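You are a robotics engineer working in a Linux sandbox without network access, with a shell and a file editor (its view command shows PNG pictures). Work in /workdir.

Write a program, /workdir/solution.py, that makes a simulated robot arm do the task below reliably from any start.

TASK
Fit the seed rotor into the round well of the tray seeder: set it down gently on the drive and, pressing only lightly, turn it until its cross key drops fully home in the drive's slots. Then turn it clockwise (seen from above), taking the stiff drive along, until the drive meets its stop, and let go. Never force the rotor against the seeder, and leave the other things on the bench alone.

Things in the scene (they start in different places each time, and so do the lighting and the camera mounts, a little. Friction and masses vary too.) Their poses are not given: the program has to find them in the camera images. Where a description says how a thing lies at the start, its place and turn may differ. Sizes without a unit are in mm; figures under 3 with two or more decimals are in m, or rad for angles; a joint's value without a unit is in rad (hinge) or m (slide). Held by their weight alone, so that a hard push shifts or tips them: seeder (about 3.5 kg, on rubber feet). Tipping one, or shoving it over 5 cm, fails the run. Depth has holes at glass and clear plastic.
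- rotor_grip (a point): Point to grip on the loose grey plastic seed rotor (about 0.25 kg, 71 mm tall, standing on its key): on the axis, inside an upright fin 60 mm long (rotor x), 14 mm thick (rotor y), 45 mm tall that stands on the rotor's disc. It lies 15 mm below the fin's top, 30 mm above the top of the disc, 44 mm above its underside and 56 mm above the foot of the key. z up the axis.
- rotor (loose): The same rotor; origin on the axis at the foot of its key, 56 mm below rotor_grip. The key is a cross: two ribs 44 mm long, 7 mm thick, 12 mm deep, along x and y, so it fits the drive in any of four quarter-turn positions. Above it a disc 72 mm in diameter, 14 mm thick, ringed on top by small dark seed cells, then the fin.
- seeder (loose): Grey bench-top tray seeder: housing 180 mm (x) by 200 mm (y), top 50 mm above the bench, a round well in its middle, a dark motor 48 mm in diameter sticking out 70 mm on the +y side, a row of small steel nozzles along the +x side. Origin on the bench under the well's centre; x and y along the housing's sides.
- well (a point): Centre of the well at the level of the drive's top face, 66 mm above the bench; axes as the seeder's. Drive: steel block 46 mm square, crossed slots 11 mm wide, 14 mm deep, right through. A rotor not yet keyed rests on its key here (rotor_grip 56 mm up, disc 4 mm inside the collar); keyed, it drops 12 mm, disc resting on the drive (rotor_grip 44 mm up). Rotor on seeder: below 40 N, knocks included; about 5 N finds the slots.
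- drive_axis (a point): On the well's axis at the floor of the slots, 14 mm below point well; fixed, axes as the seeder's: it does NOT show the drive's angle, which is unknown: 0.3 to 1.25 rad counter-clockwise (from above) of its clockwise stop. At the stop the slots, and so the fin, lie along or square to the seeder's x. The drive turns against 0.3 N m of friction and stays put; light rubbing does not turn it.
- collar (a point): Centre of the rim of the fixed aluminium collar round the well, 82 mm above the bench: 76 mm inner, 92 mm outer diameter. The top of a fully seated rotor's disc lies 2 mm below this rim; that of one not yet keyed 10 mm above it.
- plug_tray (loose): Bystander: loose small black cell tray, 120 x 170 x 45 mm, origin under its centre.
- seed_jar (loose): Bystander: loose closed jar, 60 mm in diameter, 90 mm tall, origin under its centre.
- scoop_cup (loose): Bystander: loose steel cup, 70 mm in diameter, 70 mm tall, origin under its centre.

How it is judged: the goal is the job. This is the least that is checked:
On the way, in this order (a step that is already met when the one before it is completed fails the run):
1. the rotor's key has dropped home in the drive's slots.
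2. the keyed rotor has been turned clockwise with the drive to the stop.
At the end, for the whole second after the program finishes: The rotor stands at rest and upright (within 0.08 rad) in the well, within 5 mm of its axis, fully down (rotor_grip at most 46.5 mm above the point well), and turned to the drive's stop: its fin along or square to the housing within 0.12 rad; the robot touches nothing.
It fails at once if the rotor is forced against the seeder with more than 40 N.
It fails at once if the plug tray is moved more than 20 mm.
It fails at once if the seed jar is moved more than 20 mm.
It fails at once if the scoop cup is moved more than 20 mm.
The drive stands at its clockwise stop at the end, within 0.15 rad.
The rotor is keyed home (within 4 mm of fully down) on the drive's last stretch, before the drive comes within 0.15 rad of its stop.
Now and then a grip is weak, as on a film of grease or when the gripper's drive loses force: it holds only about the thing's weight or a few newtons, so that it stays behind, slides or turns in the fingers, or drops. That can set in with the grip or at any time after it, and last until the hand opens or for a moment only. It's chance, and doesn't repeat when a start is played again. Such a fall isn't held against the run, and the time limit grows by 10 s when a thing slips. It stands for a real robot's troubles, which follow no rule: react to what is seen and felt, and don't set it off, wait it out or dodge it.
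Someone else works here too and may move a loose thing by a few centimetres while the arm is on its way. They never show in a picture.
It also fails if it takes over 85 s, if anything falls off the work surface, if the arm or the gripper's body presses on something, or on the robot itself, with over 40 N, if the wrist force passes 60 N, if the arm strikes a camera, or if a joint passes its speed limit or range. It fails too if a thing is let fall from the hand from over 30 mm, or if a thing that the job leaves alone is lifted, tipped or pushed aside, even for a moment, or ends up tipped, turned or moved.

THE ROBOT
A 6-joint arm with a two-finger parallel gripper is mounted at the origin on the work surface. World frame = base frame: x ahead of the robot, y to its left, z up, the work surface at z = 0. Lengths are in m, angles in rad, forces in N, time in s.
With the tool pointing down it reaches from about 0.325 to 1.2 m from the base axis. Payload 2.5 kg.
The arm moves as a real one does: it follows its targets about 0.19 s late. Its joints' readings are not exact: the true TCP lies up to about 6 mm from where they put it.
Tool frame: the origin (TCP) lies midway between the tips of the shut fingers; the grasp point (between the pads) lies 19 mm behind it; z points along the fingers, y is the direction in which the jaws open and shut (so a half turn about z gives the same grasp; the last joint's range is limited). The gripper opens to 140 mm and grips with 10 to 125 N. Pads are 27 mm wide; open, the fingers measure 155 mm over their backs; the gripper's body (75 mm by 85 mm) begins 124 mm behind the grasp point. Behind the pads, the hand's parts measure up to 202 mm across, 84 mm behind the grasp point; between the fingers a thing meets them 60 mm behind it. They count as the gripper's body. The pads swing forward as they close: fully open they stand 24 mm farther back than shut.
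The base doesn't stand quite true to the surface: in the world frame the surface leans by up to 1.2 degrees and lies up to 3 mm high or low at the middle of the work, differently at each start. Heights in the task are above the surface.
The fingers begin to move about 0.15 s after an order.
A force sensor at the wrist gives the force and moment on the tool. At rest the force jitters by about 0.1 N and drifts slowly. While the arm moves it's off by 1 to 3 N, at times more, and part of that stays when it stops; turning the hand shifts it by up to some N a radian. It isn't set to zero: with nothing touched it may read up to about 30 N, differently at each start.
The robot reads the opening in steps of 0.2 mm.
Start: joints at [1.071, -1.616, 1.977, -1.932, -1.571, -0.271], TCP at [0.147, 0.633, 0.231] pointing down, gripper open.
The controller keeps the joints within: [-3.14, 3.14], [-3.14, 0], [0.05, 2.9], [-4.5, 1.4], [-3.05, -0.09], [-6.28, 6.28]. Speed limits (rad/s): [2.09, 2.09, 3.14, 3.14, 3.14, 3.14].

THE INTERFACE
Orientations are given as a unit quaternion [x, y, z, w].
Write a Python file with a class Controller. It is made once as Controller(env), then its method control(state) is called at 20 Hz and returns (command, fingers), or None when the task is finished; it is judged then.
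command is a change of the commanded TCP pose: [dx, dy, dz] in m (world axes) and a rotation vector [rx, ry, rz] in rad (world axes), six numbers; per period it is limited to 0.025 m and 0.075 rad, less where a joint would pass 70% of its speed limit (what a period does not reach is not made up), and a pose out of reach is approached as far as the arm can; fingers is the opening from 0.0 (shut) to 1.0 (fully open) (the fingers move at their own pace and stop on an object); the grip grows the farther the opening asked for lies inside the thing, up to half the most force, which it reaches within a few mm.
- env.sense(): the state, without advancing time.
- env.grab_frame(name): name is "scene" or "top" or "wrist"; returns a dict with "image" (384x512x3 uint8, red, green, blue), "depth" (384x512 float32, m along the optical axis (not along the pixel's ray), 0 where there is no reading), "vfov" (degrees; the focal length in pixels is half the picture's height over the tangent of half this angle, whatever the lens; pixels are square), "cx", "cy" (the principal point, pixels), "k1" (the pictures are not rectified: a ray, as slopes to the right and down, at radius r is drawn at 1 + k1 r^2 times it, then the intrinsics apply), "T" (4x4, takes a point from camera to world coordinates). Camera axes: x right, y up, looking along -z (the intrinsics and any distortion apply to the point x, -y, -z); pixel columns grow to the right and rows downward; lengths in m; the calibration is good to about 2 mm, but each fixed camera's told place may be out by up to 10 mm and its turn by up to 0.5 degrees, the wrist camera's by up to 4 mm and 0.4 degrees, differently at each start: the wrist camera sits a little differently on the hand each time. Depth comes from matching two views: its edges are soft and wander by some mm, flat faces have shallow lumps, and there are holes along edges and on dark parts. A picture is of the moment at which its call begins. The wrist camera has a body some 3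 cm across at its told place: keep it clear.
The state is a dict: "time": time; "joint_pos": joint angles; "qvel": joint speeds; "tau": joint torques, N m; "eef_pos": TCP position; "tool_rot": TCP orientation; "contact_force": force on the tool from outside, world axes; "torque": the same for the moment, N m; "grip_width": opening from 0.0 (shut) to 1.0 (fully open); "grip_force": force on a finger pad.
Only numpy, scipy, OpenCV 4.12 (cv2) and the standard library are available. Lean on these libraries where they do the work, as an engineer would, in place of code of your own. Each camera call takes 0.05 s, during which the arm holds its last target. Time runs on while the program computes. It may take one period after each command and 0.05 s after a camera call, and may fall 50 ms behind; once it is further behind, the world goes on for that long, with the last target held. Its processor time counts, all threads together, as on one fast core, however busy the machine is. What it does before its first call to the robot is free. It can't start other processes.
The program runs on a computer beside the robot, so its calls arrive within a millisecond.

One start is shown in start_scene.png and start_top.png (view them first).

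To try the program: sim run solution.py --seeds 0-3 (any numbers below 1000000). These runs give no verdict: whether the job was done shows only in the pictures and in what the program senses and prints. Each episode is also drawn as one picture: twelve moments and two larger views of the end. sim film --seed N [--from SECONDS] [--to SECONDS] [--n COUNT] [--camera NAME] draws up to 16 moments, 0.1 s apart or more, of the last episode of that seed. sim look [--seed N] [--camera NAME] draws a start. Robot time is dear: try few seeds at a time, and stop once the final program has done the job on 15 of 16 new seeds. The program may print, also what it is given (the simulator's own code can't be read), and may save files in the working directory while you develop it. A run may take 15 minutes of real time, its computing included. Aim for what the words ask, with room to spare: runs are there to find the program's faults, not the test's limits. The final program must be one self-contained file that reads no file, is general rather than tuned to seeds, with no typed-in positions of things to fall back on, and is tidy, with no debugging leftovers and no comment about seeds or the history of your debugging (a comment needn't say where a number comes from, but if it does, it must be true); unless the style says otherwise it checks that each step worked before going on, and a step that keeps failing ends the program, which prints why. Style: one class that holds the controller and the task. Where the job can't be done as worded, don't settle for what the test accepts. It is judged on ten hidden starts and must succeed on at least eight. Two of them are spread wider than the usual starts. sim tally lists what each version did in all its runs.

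View /workdir/start_scene.png

View /workdir/start_top.png

```bash
cd /workdir; ls -la; sim --help; sim run --help; sim look --help; sim film --help; nproc; python3 -c "import scipy,cv2,numpy;print(scipy.__version__,cv2.__version__,numpy.__version__)"; python3 -c "import matplotlib"
```

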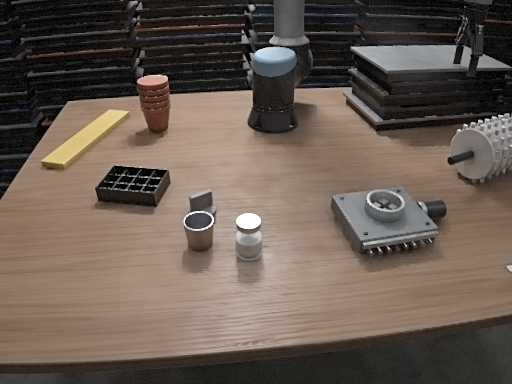

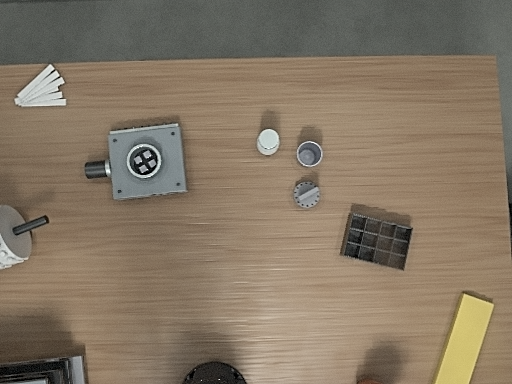

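```text
total 556
drwxr-xr-x  3 agent agent   4096 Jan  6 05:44 .
drwxr-xr-x 23 root  root    4096 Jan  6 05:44 ..
drwxr-xr-x  2 agent agent   4096 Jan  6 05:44 pics
-rw-r--r--  1 agent agent 276213 Jan  1  1970 start_scene.png
-rw-r--r--  1 agent agent 275631 Jan  1  1970 start_top.png
usage: sim [-h] {run,look,film,tally} ...

positional arguments:
  {run,look,film,tally}

options:
  -h, --help            show this help message and exit
usage: sim run [-h] [--seeds SEEDS] [--film] program

positional arguments:
  program

options:
  -h, --help     show this help message and exit
  --seeds SEEDS
  --film
usage: sim look [-h] [--seed SEED] [--camera CAMERA]

options:
  -h, --help       show this help message and exit
  --seed SEED
  --camera CAMERA
usage: sim film [-h] [--seed SEED] [--from START] [--to STOP] [--n N]
                [--camera CAMERA]

options:
  -h, --help       show this help message and exit
  --seed SEED
  --from START
  --to STOP
  --n N
  --camera CAMERA
4
1.16.1 4.12.0 2.3.5
Traceback (most recent call last):
  File "<string>", line 1, in <module>
    import matplotlib
ModuleNotFoundError: No module named 'matplotlib'
```

```bash
cd /workdir; mkdir -p data; cat > probe0.py <<'E'
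import numpy as np, pickle, time, os
class Controller:
    def __init__(s, env):
        s.env=env
    def control(s, st):
        d={n:s.env.grab_frame(n) for n in ("top","scene","wrist")}
        d['st']=st
        k=len(os.listdir('/workdir/data'))
        pickle.dump(d,open('/workdir/data/p0_%02d.pkl'%k,'wb'))
        if k==0:
            print(st)
            for n in ("top","scene","wrist"): print(n,{a:b for a,b in d[n].items() if a not in('image','depth')})
        return None
E
time sim run probe0.py --seeds 0-7; ls pics data; sim tally
```

```text
seed 0: ran (1.45 s)
  peaks (forces smoothed over 0.04 s; joint_speed as a share of its limit): {'wrist_N': 0.03, 'joint_speed': 0.0}
seed 1: ran (1.45 s)
  peaks (forces smoothed over 0.04 s; joint_speed as a share of its limit): {'wrist_N': 0.03, 'joint_speed': 0.0}
seed 2: ran (1.45 s)
  peaks (forces smoothed over 0.04 s; joint_speed as a share of its limit): {'wrist_N': 0.04, 'joint_speed': 0.0}
  printed:
    {'time': 0.0, 'joint_pos': array([ 1.07102836, -1.61629059,  1.97741541, -1.93189587, -1.57081506,
           -0.27097565]), 'qvel': array([-0.00081568, -0.00103319,  0.00103275,  0.00124322,  0.00064596,
           -0.00141236]), 'tau': array([ 3.11906475e-01, -4.15697710e+01, -4.42959478e+01, -4.23241840e+00,
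           -1.20553646e-02, -9.61255870e-03]), 'eef_pos': array([0.14741574, 0.63306609, 0.23119715]), 'tool_rot': array([ 7.83199041e-01,  6.21771069e-01, -7.99082689e-06,  1.35463290e-05]), 'contact_force': array([ -0.51915717,  -4.81252359, -19.1070983 ]), 'torque': array([ 0.13322623,  0.27425663, -0.0713109 ]), 'grip_force': 0.0, 'grip_width': 0.9999999999999998}
    top {'vfov': 47.21670970952581, 'cx': 250.9347695607775, 'cy': 187.4600888551211, 'k1': -0.05077462707218144, 'T': array([[ 0.01380056,  0.99101851, -0.13301074,  0.43770534],
           [-0.99983421,  0.01525725,  0.00993862, -0.12300719],
           [ 0.01187873,  0.13285153,  0.99106476,  1.23759273],
           [ 0.        ,  0.        ,  0.        ,  1.        ]])}
    scene {'vfov': 50.415781049078866, 'cx': 251.0779360718959, 'cy': 192.03150104102687, 'k1': -0.1394368703719784, 'T': array([[ 0.12004632, -0.56483065,  0.81642833,  1.39665825],
           [ 0.99276664,  0.06979838, -0.09768613, -0.23088599],
           [-0.00180925,  0.82224967,  0.56912407,  0.62654489],
           [ 0.        ,  0.        ,  0.        ,  1.        ]])}
    wrist {'vfov': 66.23703688439531, 'cx': 256.5272750854896, 'cy': 191.93186302559104, 'k1': -0.003849849793321133, 'T': array([[ 9.74164225e-01,  2.19399503e-01,  5.35529677e-02,
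             1.77403289e-01],
           [-2.25840759e-01,  9.46255613e-01,  2.31508673e-01,
             7.07762363e-01],
           [ 1.18091576e-04, -2.37621910e-01,  9.71357717e-01,
             4.53583649e-01],
           [ 0.00000000e+00,  0.00000000e+00,  0.00000000e+00,
             1.00000000e+00]])}
seed 3: ran (1.45 s)
  peaks (forces smoothed over 0.04 s; joint_speed as a share of its limit): {'wrist_N': 0.02, 'joint_speed': 0.0}
seed 4: ran (1.45 s)
  peaks (forces smoothed over 0.04 s; joint_speed as a share of its limit): {'wrist_N': 0.05, 'joint_speed': 0.0}
seed 5: ran (1.45 s)
  peaks (forces smoothed over 0.04 s; joint_speed as a share of its limit): {'wrist_N': 0.04, 'joint_speed': 0.0}
seed 6: ran (1.45 s)
  peaks (forces smoothed over 0.04 s; joint_speed as a share of its limit): {'wrist_N': 0.03, 'joint_speed': 0.0}
seed 7: ran (1.45 s)
  peaks (forces smoothed over 0.04 s; joint_speed as a share of its limit): {'wrist_N': 0.03, 'joint_speed': 0.0}
8 run
data:
p0_00.pkl
p0_01.pkl
p0_02.pkl
p0_03.pkl
p0_04.pkl
p0_05.pkl
p0_06.pkl
p0_07.pkl

pics:
version 1, probe0.py: 8 runs, on seeds 0-7; peak wrist force 0 N, highest fall 0 mm, largest shift of a thing to be left alone 0 mm
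The program as it stands hasn't run.

real	0m9.724s
user	0m0.027s
sys	0m0.009s
```

```bash
cd /workdir; cat > v0.py <<'E'
import numpy as np, cv2, pickle, glob
from scipy.spatial.transform import Rotation as R
def cloud(f):
    h,w=f['depth'].shape
    fl=h/2/np.tan(np.radians(f['vfov'])/2)
    u,v=np.meshgrid(np.arange(w),np.arange(h))
    xd=(u-f['cx'])/fl; yd=(v-f['cy'])/fl
    x,y=xd.copy(),yd.copy()
    for _ in range(6):
        s=1+f['k1']*(x*x+y*y); x=xd/s; y=yd/s
    d=f['depth']
    P=np.stack([x*d,-y*d,-d],-1)@f['T'][:3,:3].T+f['T'][:3,3]
    P[d==0]=np.nan
    return P
def hcol(z,lo=-0.02,hi=0.12):
    c=cv2.applyColorMap(np.nan_to_num((z-lo)/(hi-lo)*255).clip(0,255).astype(np.uint8),cv2.COLORMAP_TURBO); c[np.isnan(z)]=0
    return c
if __name__=='__main__':
    rows=[]
    for p in sorted(glob.glob('data/p0_*')):
        d=pickle.load(open(p,'rb'))
        rows.append(np.hstack([d['top']['image'][...,::-1],hcol(cloud(d['top'])[...,2]),d['scene']['image'][...,::-1]]))
        Rt=R.from_quat(d['st']['tool_rot']).as_matrix(); T=d['wrist']['T']
        print(Rt.T@(T[:3,3]-d['st']['eef_pos']), (Rt.T@T[:3,:3]).round(3).tolist(), d['top']['T'][:3,3])
    cv2.imwrite('a.png',np.vstack(rows[:4]));cv2.imwrite('b.png',np.vstack(rows[4:]))
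    cv2.imwrite('c.png',np.hstack([d['wrist']['image'][...,::-1],hcol(cloud(d['wrist'])[...,2],0,0.3),hcol(cloud(d['scene'])[...,2])]))
E
python3 v0.py
```

View /workdir/a.png

View /workdir/b.png

View /workdir/c.png

```text
[ 0.07954446  0.01226738 -0.2223887 ] [[0.001, 0.971, 0.238], [1.0, -0.001, -0.0], [-0.0, 0.238, -0.971]] [ 0.43770534 -0.12300719  1.23759273]
[ 0.07955888  0.01225852 -0.22238079] [[0.001, 0.971, 0.238], [1.0, -0.001, -0.0], [-0.0, 0.238, -0.971]] [ 0.44999697 -0.14646141  1.2134324 ]
[ 0.07954413  0.01225882 -0.2223728 ] [[0.001, 0.971, 0.238], [1.0, -0.001, -0.0], [-0.0, 0.238, -0.971]] [ 0.44749986 -0.11952197  1.23100012]
[ 0.0795424   0.01227018 -0.22236753] [[0.001, 0.971, 0.238], [1.0, -0.001, -0.0], [-0.0, 0.238, -0.971]] [ 0.43008927 -0.12949326  1.23349554]
[ 0.07954053  0.01226596 -0.22235899] [[0.001, 0.971, 0.238], [1.0, -0.001, -0.0], [-0.0, 0.238, -0.971]] [ 0.43960418 -0.13127989  1.21850362]
[ 0.07955129  0.01226459 -0.22238446] [[0.001, 0.971, 0.238], [1.0, -0.001, -0.0], [-0.0, 0.238, -0.971]] [ 0.44349208 -0.13020319  1.23511153]
[ 0.07955296  0.0122423  -0.22235931] [[0.001, 0.971, 0.238], [1.0, -0.001, -0.0], [-0.0, 0.238, -0.971]] [ 0.48203726 -0.13959943  1.22840092]
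[ 0.07954464  0.01224627 -0.22236988] [[0.001, 0.971, 0.238], [1.0, -0.001, -0.0], [-0.0, 0.238, -0.971]] [ 0.4115427  -0.15212333  1.21341722]
```

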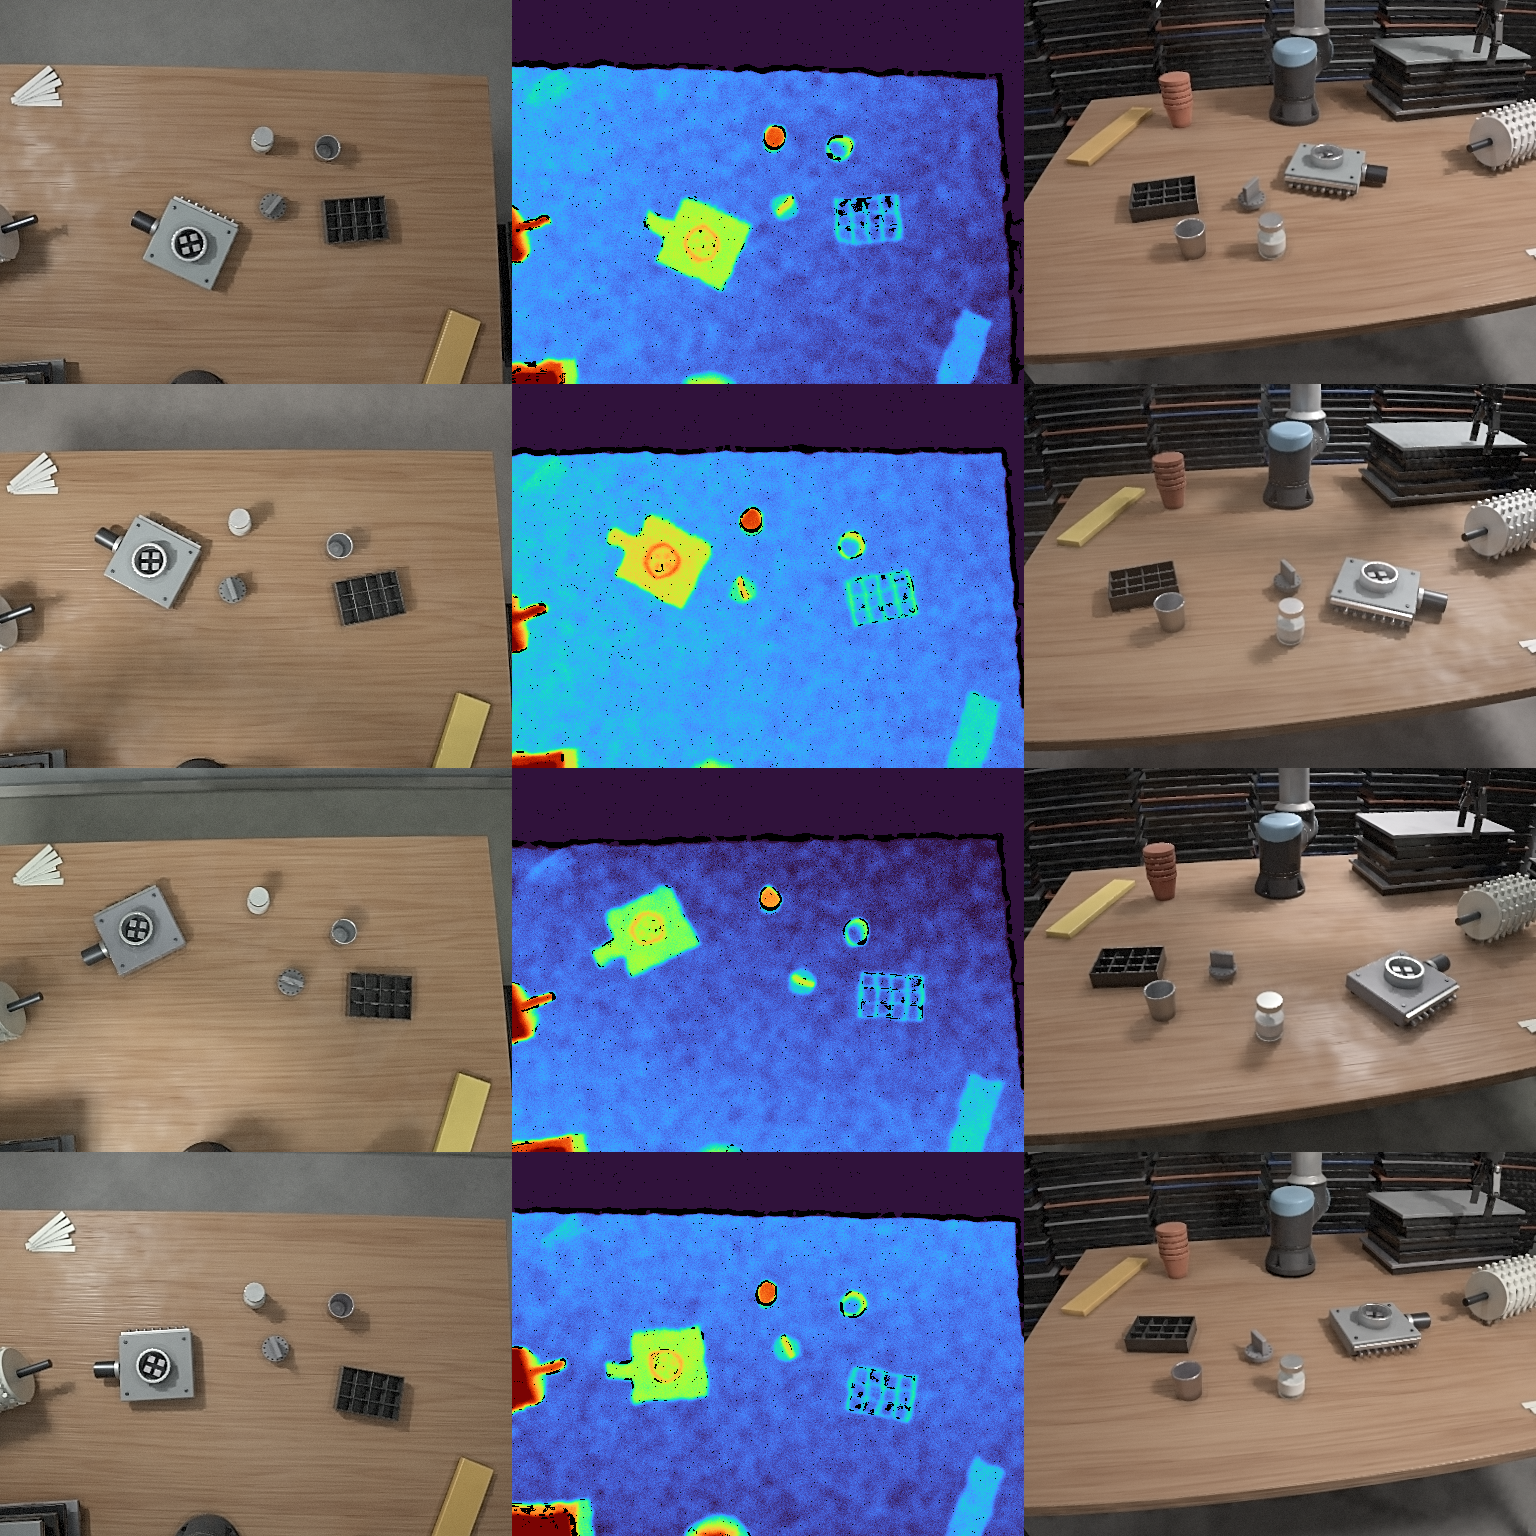

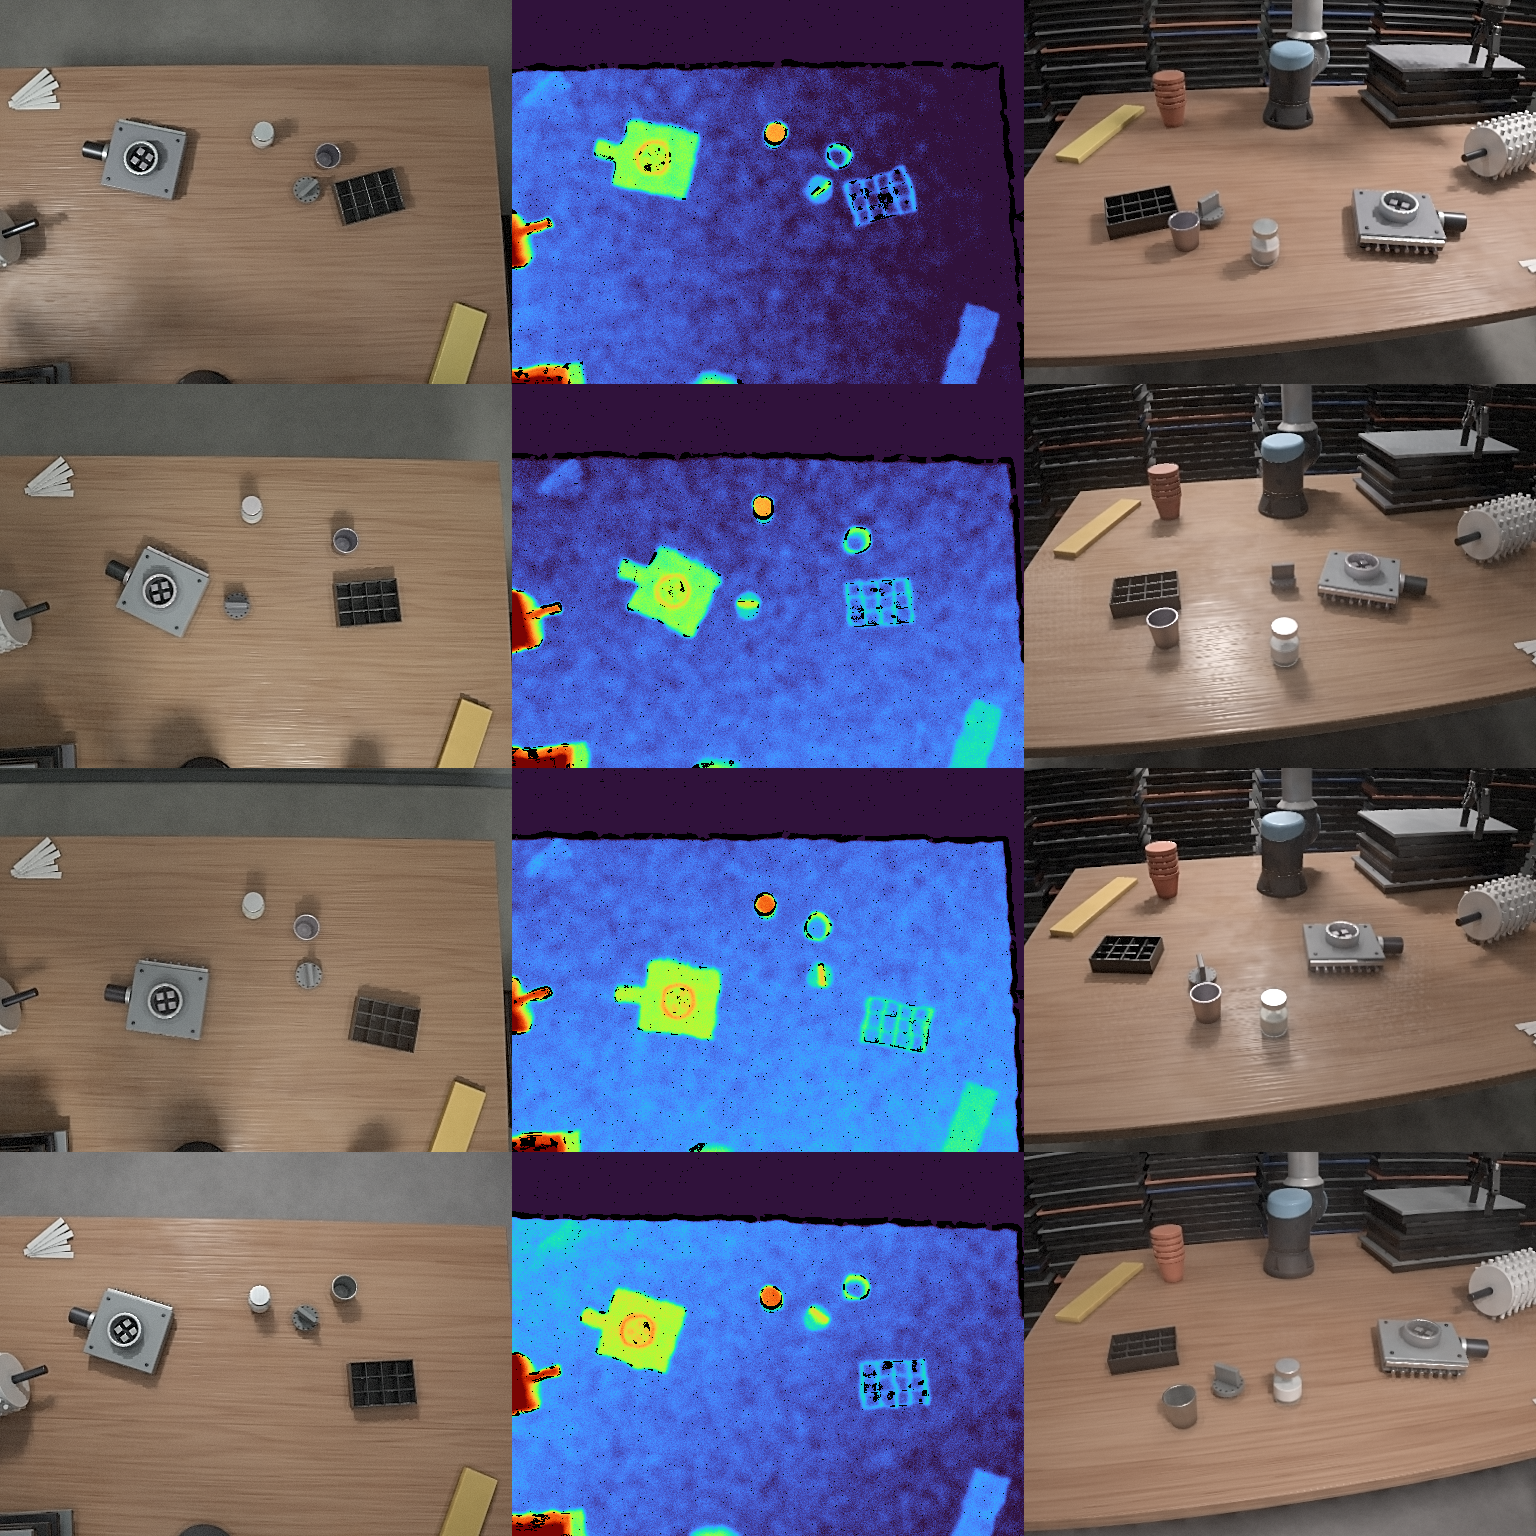

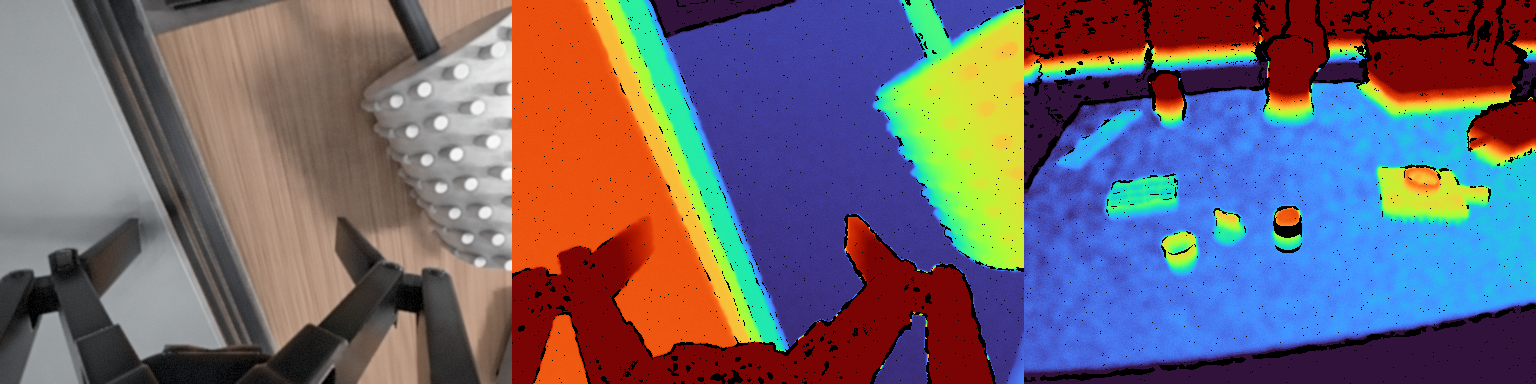

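```bash
cd /workdir; cat > coarse.py <<'E'
import numpy as np, cv2, pickle, glob, time
from v0 import cloud,hcol
def plane(P):
    p=P[::4,::4].reshape(-1,3); p=p[np.isfinite(p[:,2])]; p=p[np.abs(p[:,2])<0.04]
    A=np.c_[p[:,:2],np.ones(len(p))]; keep=np.ones(len(p),bool)
    for tol in (0.015,0.008,0.005,0.005):
        c=np.linalg.lstsq(A[keep],p[keep,2],rcond=None)[0]; keep=np.abs(A@c-p[:,2])<tol
    return c
def hmap(P,c,org,n,res):
    p=P.reshape(-1,3); p=p[np.isfinite(p[:,2])]
    h=p[:,2]-p[:,:2]@c[:2]-c[2]
    ij=np.round((p[:,:2]-org)/res).astype(int); ok=((ij>=0)&(ij<n)).all(1)&(h>-0.03)
    H=np.full(n,-1,np.float32); np.maximum.at(H,(ij[ok,0],ij[ok,1]),h[ok].astype(np.float32))
    return H
def rotor_h(x,y):
    return np.where((abs(x)<0.03)&(abs(y)<0.007),0.071,np.where(np.hypot(x,y)<0.036,0.026,0)),np.hypot(x,y)<0.048
def seeder_h(x,y):
    r=np.hypot(x,y)
    h=np.where((abs(x)<0.09)&(abs(y)<0.1),0.05,0); h=np.where(r<0.046,0.07,h)
    return h,(abs(x)<0.11)&(abs(y)<0.12)
def match(H,model,half,res,angs,blur):
    g=np.arange(-int(half/res),int(half/res)+1)*res; X,Y=np.meshgrid(g,g,indexing='ij')
    V=(H>-1).astype(np.float32); Z=np.clip(H,0,0.12)*V; best=[]
    cc=lambda a,b:cv2.filter2D(a,-1,b.astype(np.float32),borderType=cv2.BORDER_CONSTANT)
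    for a in angs:
        t,m=model(X*np.cos(a)+Y*np.sin(a),Y*np.cos(a)-X*np.sin(a)); t=cv2.GaussianBlur(t,(0,0),blur/res)
        n=cc(V,m); e=(cc(Z*Z,m)-2*cc(Z,t*m)+cc(V,t*t*m)+(m.sum()-n)*0.01**2)/m.sum(); e[n<0.5*m.sum()]=1
        i=np.unravel_index(e.argmin(),e.shape); best.append((np.sqrt(e[i]),i,a,e))
    b=min(best,key=lambda b:b[0]); E=np.min([k[3] for k in best],0)
    cv2.circle(E,(int(b[1][1]),int(b[1][0])),int(0.04/res),1,-1)
    return b[0],np.array(b[1]),b[2],np.sqrt(E.min())
def find(f):
    P=cloud(f); c=plane(P); org=np.array([0.25,-0.65]); res=0.004; n=(190,300)
    H=hmap(P,c,org,n,res)
    r=match(H,rotor_h,0.05,res,np.arange(12)*np.pi/12,0.004)
    s=match(H,seeder_h,0.16,res,np.arange(18)*np.pi/18,0.004)
    return c,H,(r[0],org+r[1]*res,r[2],r[3]),(s[0],org+s[1]*res,s[2],s[3])
if __name__=='__main__':
    ims=[]
    for p in sorted(glob.glob('data/p0_*')):
        d=pickle.load(open(p,'rb')); t=time.process_time()
        c,H,r,s=find(d['top']); print(c.round(4),r,s,time.process_time()-t)
        H[H==-1]=np.nan; ims.append(hcol(H))
    cv2.imwrite('a.png',cv2.resize(np.vstack([np.hstack(ims[:4]),np.hstack(ims[4:])]),None,fx=1.5,fy=1.5))
E
python3 coarse.py
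cat > probe1.py <<'E'
import numpy as np, pickle, sys, cv2
from scipy.spatial.transform import Rotation as R
E
sed -n '/^def cloud/,/^def hcol/p' v0.py | head -n -1 >> probe1.py
sed -n '/^def plane/,/^if __name__/p' coarse.py | head -n -1 >> probe1.py
cat >> probe1.py <<'E'
def down(yaw): return R.from_euler('z',yaw)*R.from_euler('x',np.pi)
class Controller:
    def __init__(s, env):
        s.env=env; s.g=None; s.log=[]; s.fr=[]; s.f=1.0
    def control(s, st):
        s.st=st
        if s.g is None:
            s.p=st['eef_pos'].copy(); s.r=R.from_quat(st['tool_rot']); s.g=s.run()
        s.log.append(dict(st,cp=s.p.copy(),cr=s.r.as_quat()))
        try: p,r=next(s.g)
        except StopIteration:
            pickle.dump((s.fr,s.log),open('/workdir/data/p1_%d.pkl'%int(abs(s.log[0]['contact_force'][2])*1000),'wb')); return None
        c=np.r_[p-s.p,(r*s.r.inv()).as_rotvec()]; s.p=p; s.r=r
        return c,s.f
    def move(s,p,r,v=0.3,w=1.0,settle=10):
        p0,r0=s.p,s.r; rv=(r*r0.inv()).as_rotvec(); p=np.array(p)
        n=int(max(np.linalg.norm(p-p0)/v,np.linalg.norm(rv)/w,0.3)*1.5*20)
        for i in range(1,n+1):
            u=i/n; u=u*u*(3-2*u); yield p0+u*(p-p0),R.from_rotvec(u*rv)*r0
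        for i in range(settle): yield s.p,s.r
    def snap(s,tag):
        s.fr.append((tag,s.env.grab_frame('wrist'),s.st))
    def run(s):
        f=s.env.grab_frame('top'); s.fr.append(('top',f,s.st)); c,H,r,sd=find(f)
        yield from s.move(s.p+[0,0,0.1],s.r,settle=0)
        yaw=r[2] if r[2]<2.6 else r[2]-np.pi
        ex=np.array([np.cos(yaw),np.sin(yaw)])
        yield from s.move([*(sd[1]-0.03*ex),0.3],down(yaw),settle=0)
        s.f=0.4
        yield from s.move([*(sd[1]-0.03*ex),0.16],down(yaw)); s.snap('well far')
        yield from s.move([*(sd[1]-0.06*ex),0.12],down(yaw)); s.snap('well')
        yield from s.move([*(sd[1]-0.06*ex),0.15],down(yaw),settle=0)
        yield from s.move([*(r[1]-0.03*ex),0.15],down(yaw)); s.snap('rotor far')
        yield from s.move([*(r[1]),0.11],down(yaw)); s.snap('rotor')
        P=cloud(s.fr[-1][1]); c=plane(P); p=P.reshape(-1,3); h=p[:,2]-p[:,:2]@c[:2]-c[2]
        m=(np.linalg.norm(p[:,:2]-r[1],axis=1)<0.045)&(h>0.064)&(h<0.08)
        q=p[m]; cen=q.mean(0); v=np.linalg.svd(q[:,:2]-cen[:2],full_matrices=False)[2][0]
        yaw+=(np.arctan2(v[1],v[0])-yaw+np.pi/2)%np.pi-np.pi/2; ex=np.array([np.cos(yaw),np.sin(yaw)])
        z0=cen[:2]@c[:2]+c[2]; print(r,cen,yaw,c,z0)
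        yield from s.move([*cen[:2],0.10],down(yaw)); s.snap('rotor aligned')
        yield from s.move([*cen[:2],z0+0.039],down(yaw),v=0.1); s.snap('rotor low')
        s.f=0.0
        yield from s.move(s.p,s.r,settle=15); s.snap('gripped')
        yield from s.move(s.p+[0,0,0.1],s.r); s.snap('lifted')
        yield from s.move([*(sd[1]-0.08*ex),s.p[2]],s.r); s.snap('held beside')
        yield from s.move([*(sd[1]),s.p[2]],s.r); s.snap('held over')
        yield from s.move([*(sd[1]+0.068*np.array([np.cos(sd[2]),np.sin(sd[2])])),s.p[2]],s.r)
        yield from s.move([*cen[:2],s.p[2]],s.r)
        yield from s.move([*cen[:2],z0+0.043],s.r)
        f0=s.st['contact_force'][2]
        while s.st['contact_force'][2]-f0<10 and s.p[2]>z0+0.03: yield s.p-[0,0,0.0001],s.r
        yield from s.move(s.p,s.r,settle=15)
        for i in range(20): yield s.p+[0,0,0.0001],s.r
        s.f=0.4
        yield from s.move(s.p,s.r,settle=15)
E
sim run probe1.py --seeds 0-2
```

```text
[ 0.0068  0.0152 -0.002 ] (np.float64(0.0069328915317900955), array([ 0.55 , -0.194]), np.float64(2.356194490192345), np.float64(0.01412816587430187)) (np.float64(0.012642496239864192), array([0.446, 0.026]), np.float64(2.792526803190927), np.float64(0.02070680116917639)) 0.5040557780000001
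[-0.0024  0.0127  0.0114] (np.float64(0.005948039590679416), array([ 0.55 , -0.082]), np.float64(0.2617993877991494), np.float64(0.014943198493489374)) (np.float64(0.012021957624184855), array([0.626, 0.126]), np.float64(2.617993877991494), np.float64(0.019197227979506366)) 0.48398675800000013
[-0.0192  0.0071  0.0051] (np.float64(0.0072510873371541195), array([ 0.514, -0.222]), np.float64(1.3089969389957472), np.float64(0.013543957626207087)) (np.float64(0.01325154403219327), array([0.666, 0.194]), np.float64(0.5235987755982988), np.float64(0.019389049434203703)) 0.47869996000000015
[ 0.0176  0.0001 -0.0101] (np.float64(0.006550725879056412), array([ 0.554, -0.178]), np.float64(0.5235987755982988), np.float64(0.014762648607085682)) (np.float64(0.012710915491204308), array([0.498, 0.146]), np.float64(0.17453292519943295), np.float64(0.019289333879389407)) 0.48474306700000014
[-0.0015  0.0181 -0.0091] (np.float64(0.008821385799502647), array([ 0.574, -0.29 ]), np.float64(2.356194490192345), np.float64(0.014096932704458748)) (np.float64(0.012653611337693512), array([0.666, 0.158]), np.float64(2.9670597283903604), np.float64(0.018436627575823563)) 0.48462988900000026
[-0.0152 -0.003   0.0015] (np.float64(0.00782949969147189), array([ 0.502, -0.074]), np.float64(1.5707963267948966), np.float64(0.01435412244547141)) (np.float64(0.012911941625313665), array([0.538, 0.126]), np.float64(2.617993877991494), np.float64(0.01940169099089534)) 0.48856509999999975
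[-0.0134 -0.0031  0.0088] (np.float64(0.006653564466111464), array([ 0.542, -0.298]), np.float64(0.2617993877991494), np.float64(0.015084419318475787)) (np.float64(0.011492979424123296), array([0.474, 0.082]), np.float64(2.9670597283903604), np.float64(0.01925698854806131)) 0.4910113619999996
[ 0.0146  0.0152 -0.0075] (np.float64(0.009346157438090636), array([ 0.658, -0.258]), np.float64(0.7853981633974483), np.float64(0.015077786985656583)) (np.float64(0.013330690242003175), array([0.602, 0.222]), np.float64(2.792526803190927), np.float64(0.018367521414536417)) 0.48403132400000004
seed 0: ran (27.1 s, 0.25 s of it while the program computed)
  peaks (forces smoothed over 0.04 s; joint_speed as a share of its limit): {'wrist_N': 15.4, 'joint_speed': 0.28}
  printed:
    (np.float64(0.005948039590679416), array([ 0.55 , -0.082]), np.float64(0.2617993877991494), np.float64(0.014943198493489374)) [ 0.54438275 -0.08666994  0.0756639 ] 0.3308379739639376 [-9.38078253e-05  1.44416811e-02  6.66657469e-03] 0.005363847617757198
seed 1: ran (30.43 s, 0.23 s of it while the program computed)
  peaks (forces smoothed over 0.04 s; joint_speed as a share of its limit): {'wrist_N': 14.02, 'joint_speed': 0.26}
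  printed:
    (np.float64(0.0072510873371541195), array([ 0.514, -0.222]), np.float64(1.3089969389957472), np.float64(0.013543957626207087)) [ 0.52132452 -0.23653577  0.07449912] 1.2335513188751024 [-0.01540723 -0.00514396  0.0113662 ] 0.004550768219117524
seed 2: ran (27.63 s, 0.23 s of it while the program computed)
  peaks (forces smoothed over 0.04 s; joint_speed as a share of its limit): {'wrist_N': 12.31, 'joint_speed': 0.37}; upsets: ['rotor was moved 19 mm at 7.5 s']
  printed:
    (np.float64(0.0069328915317900955), array([ 0.55 , -0.194]), np.float64(2.356194490192345), np.float64(0.01412816587430187)) [ 0.558718   -0.20581187  0.06965989] 2.510852755830588 [ 0.00907693  0.01362088 -0.00279529] -0.0005271806794065552
seed 0 drawn, picture: /workdir/pics/film_11_0.png
seed 1 drawn, picture: /workdir/pics/film_11_1.png
seed 2 drawn, picture: /workdir/pics/film_11_2.png
3 run
```

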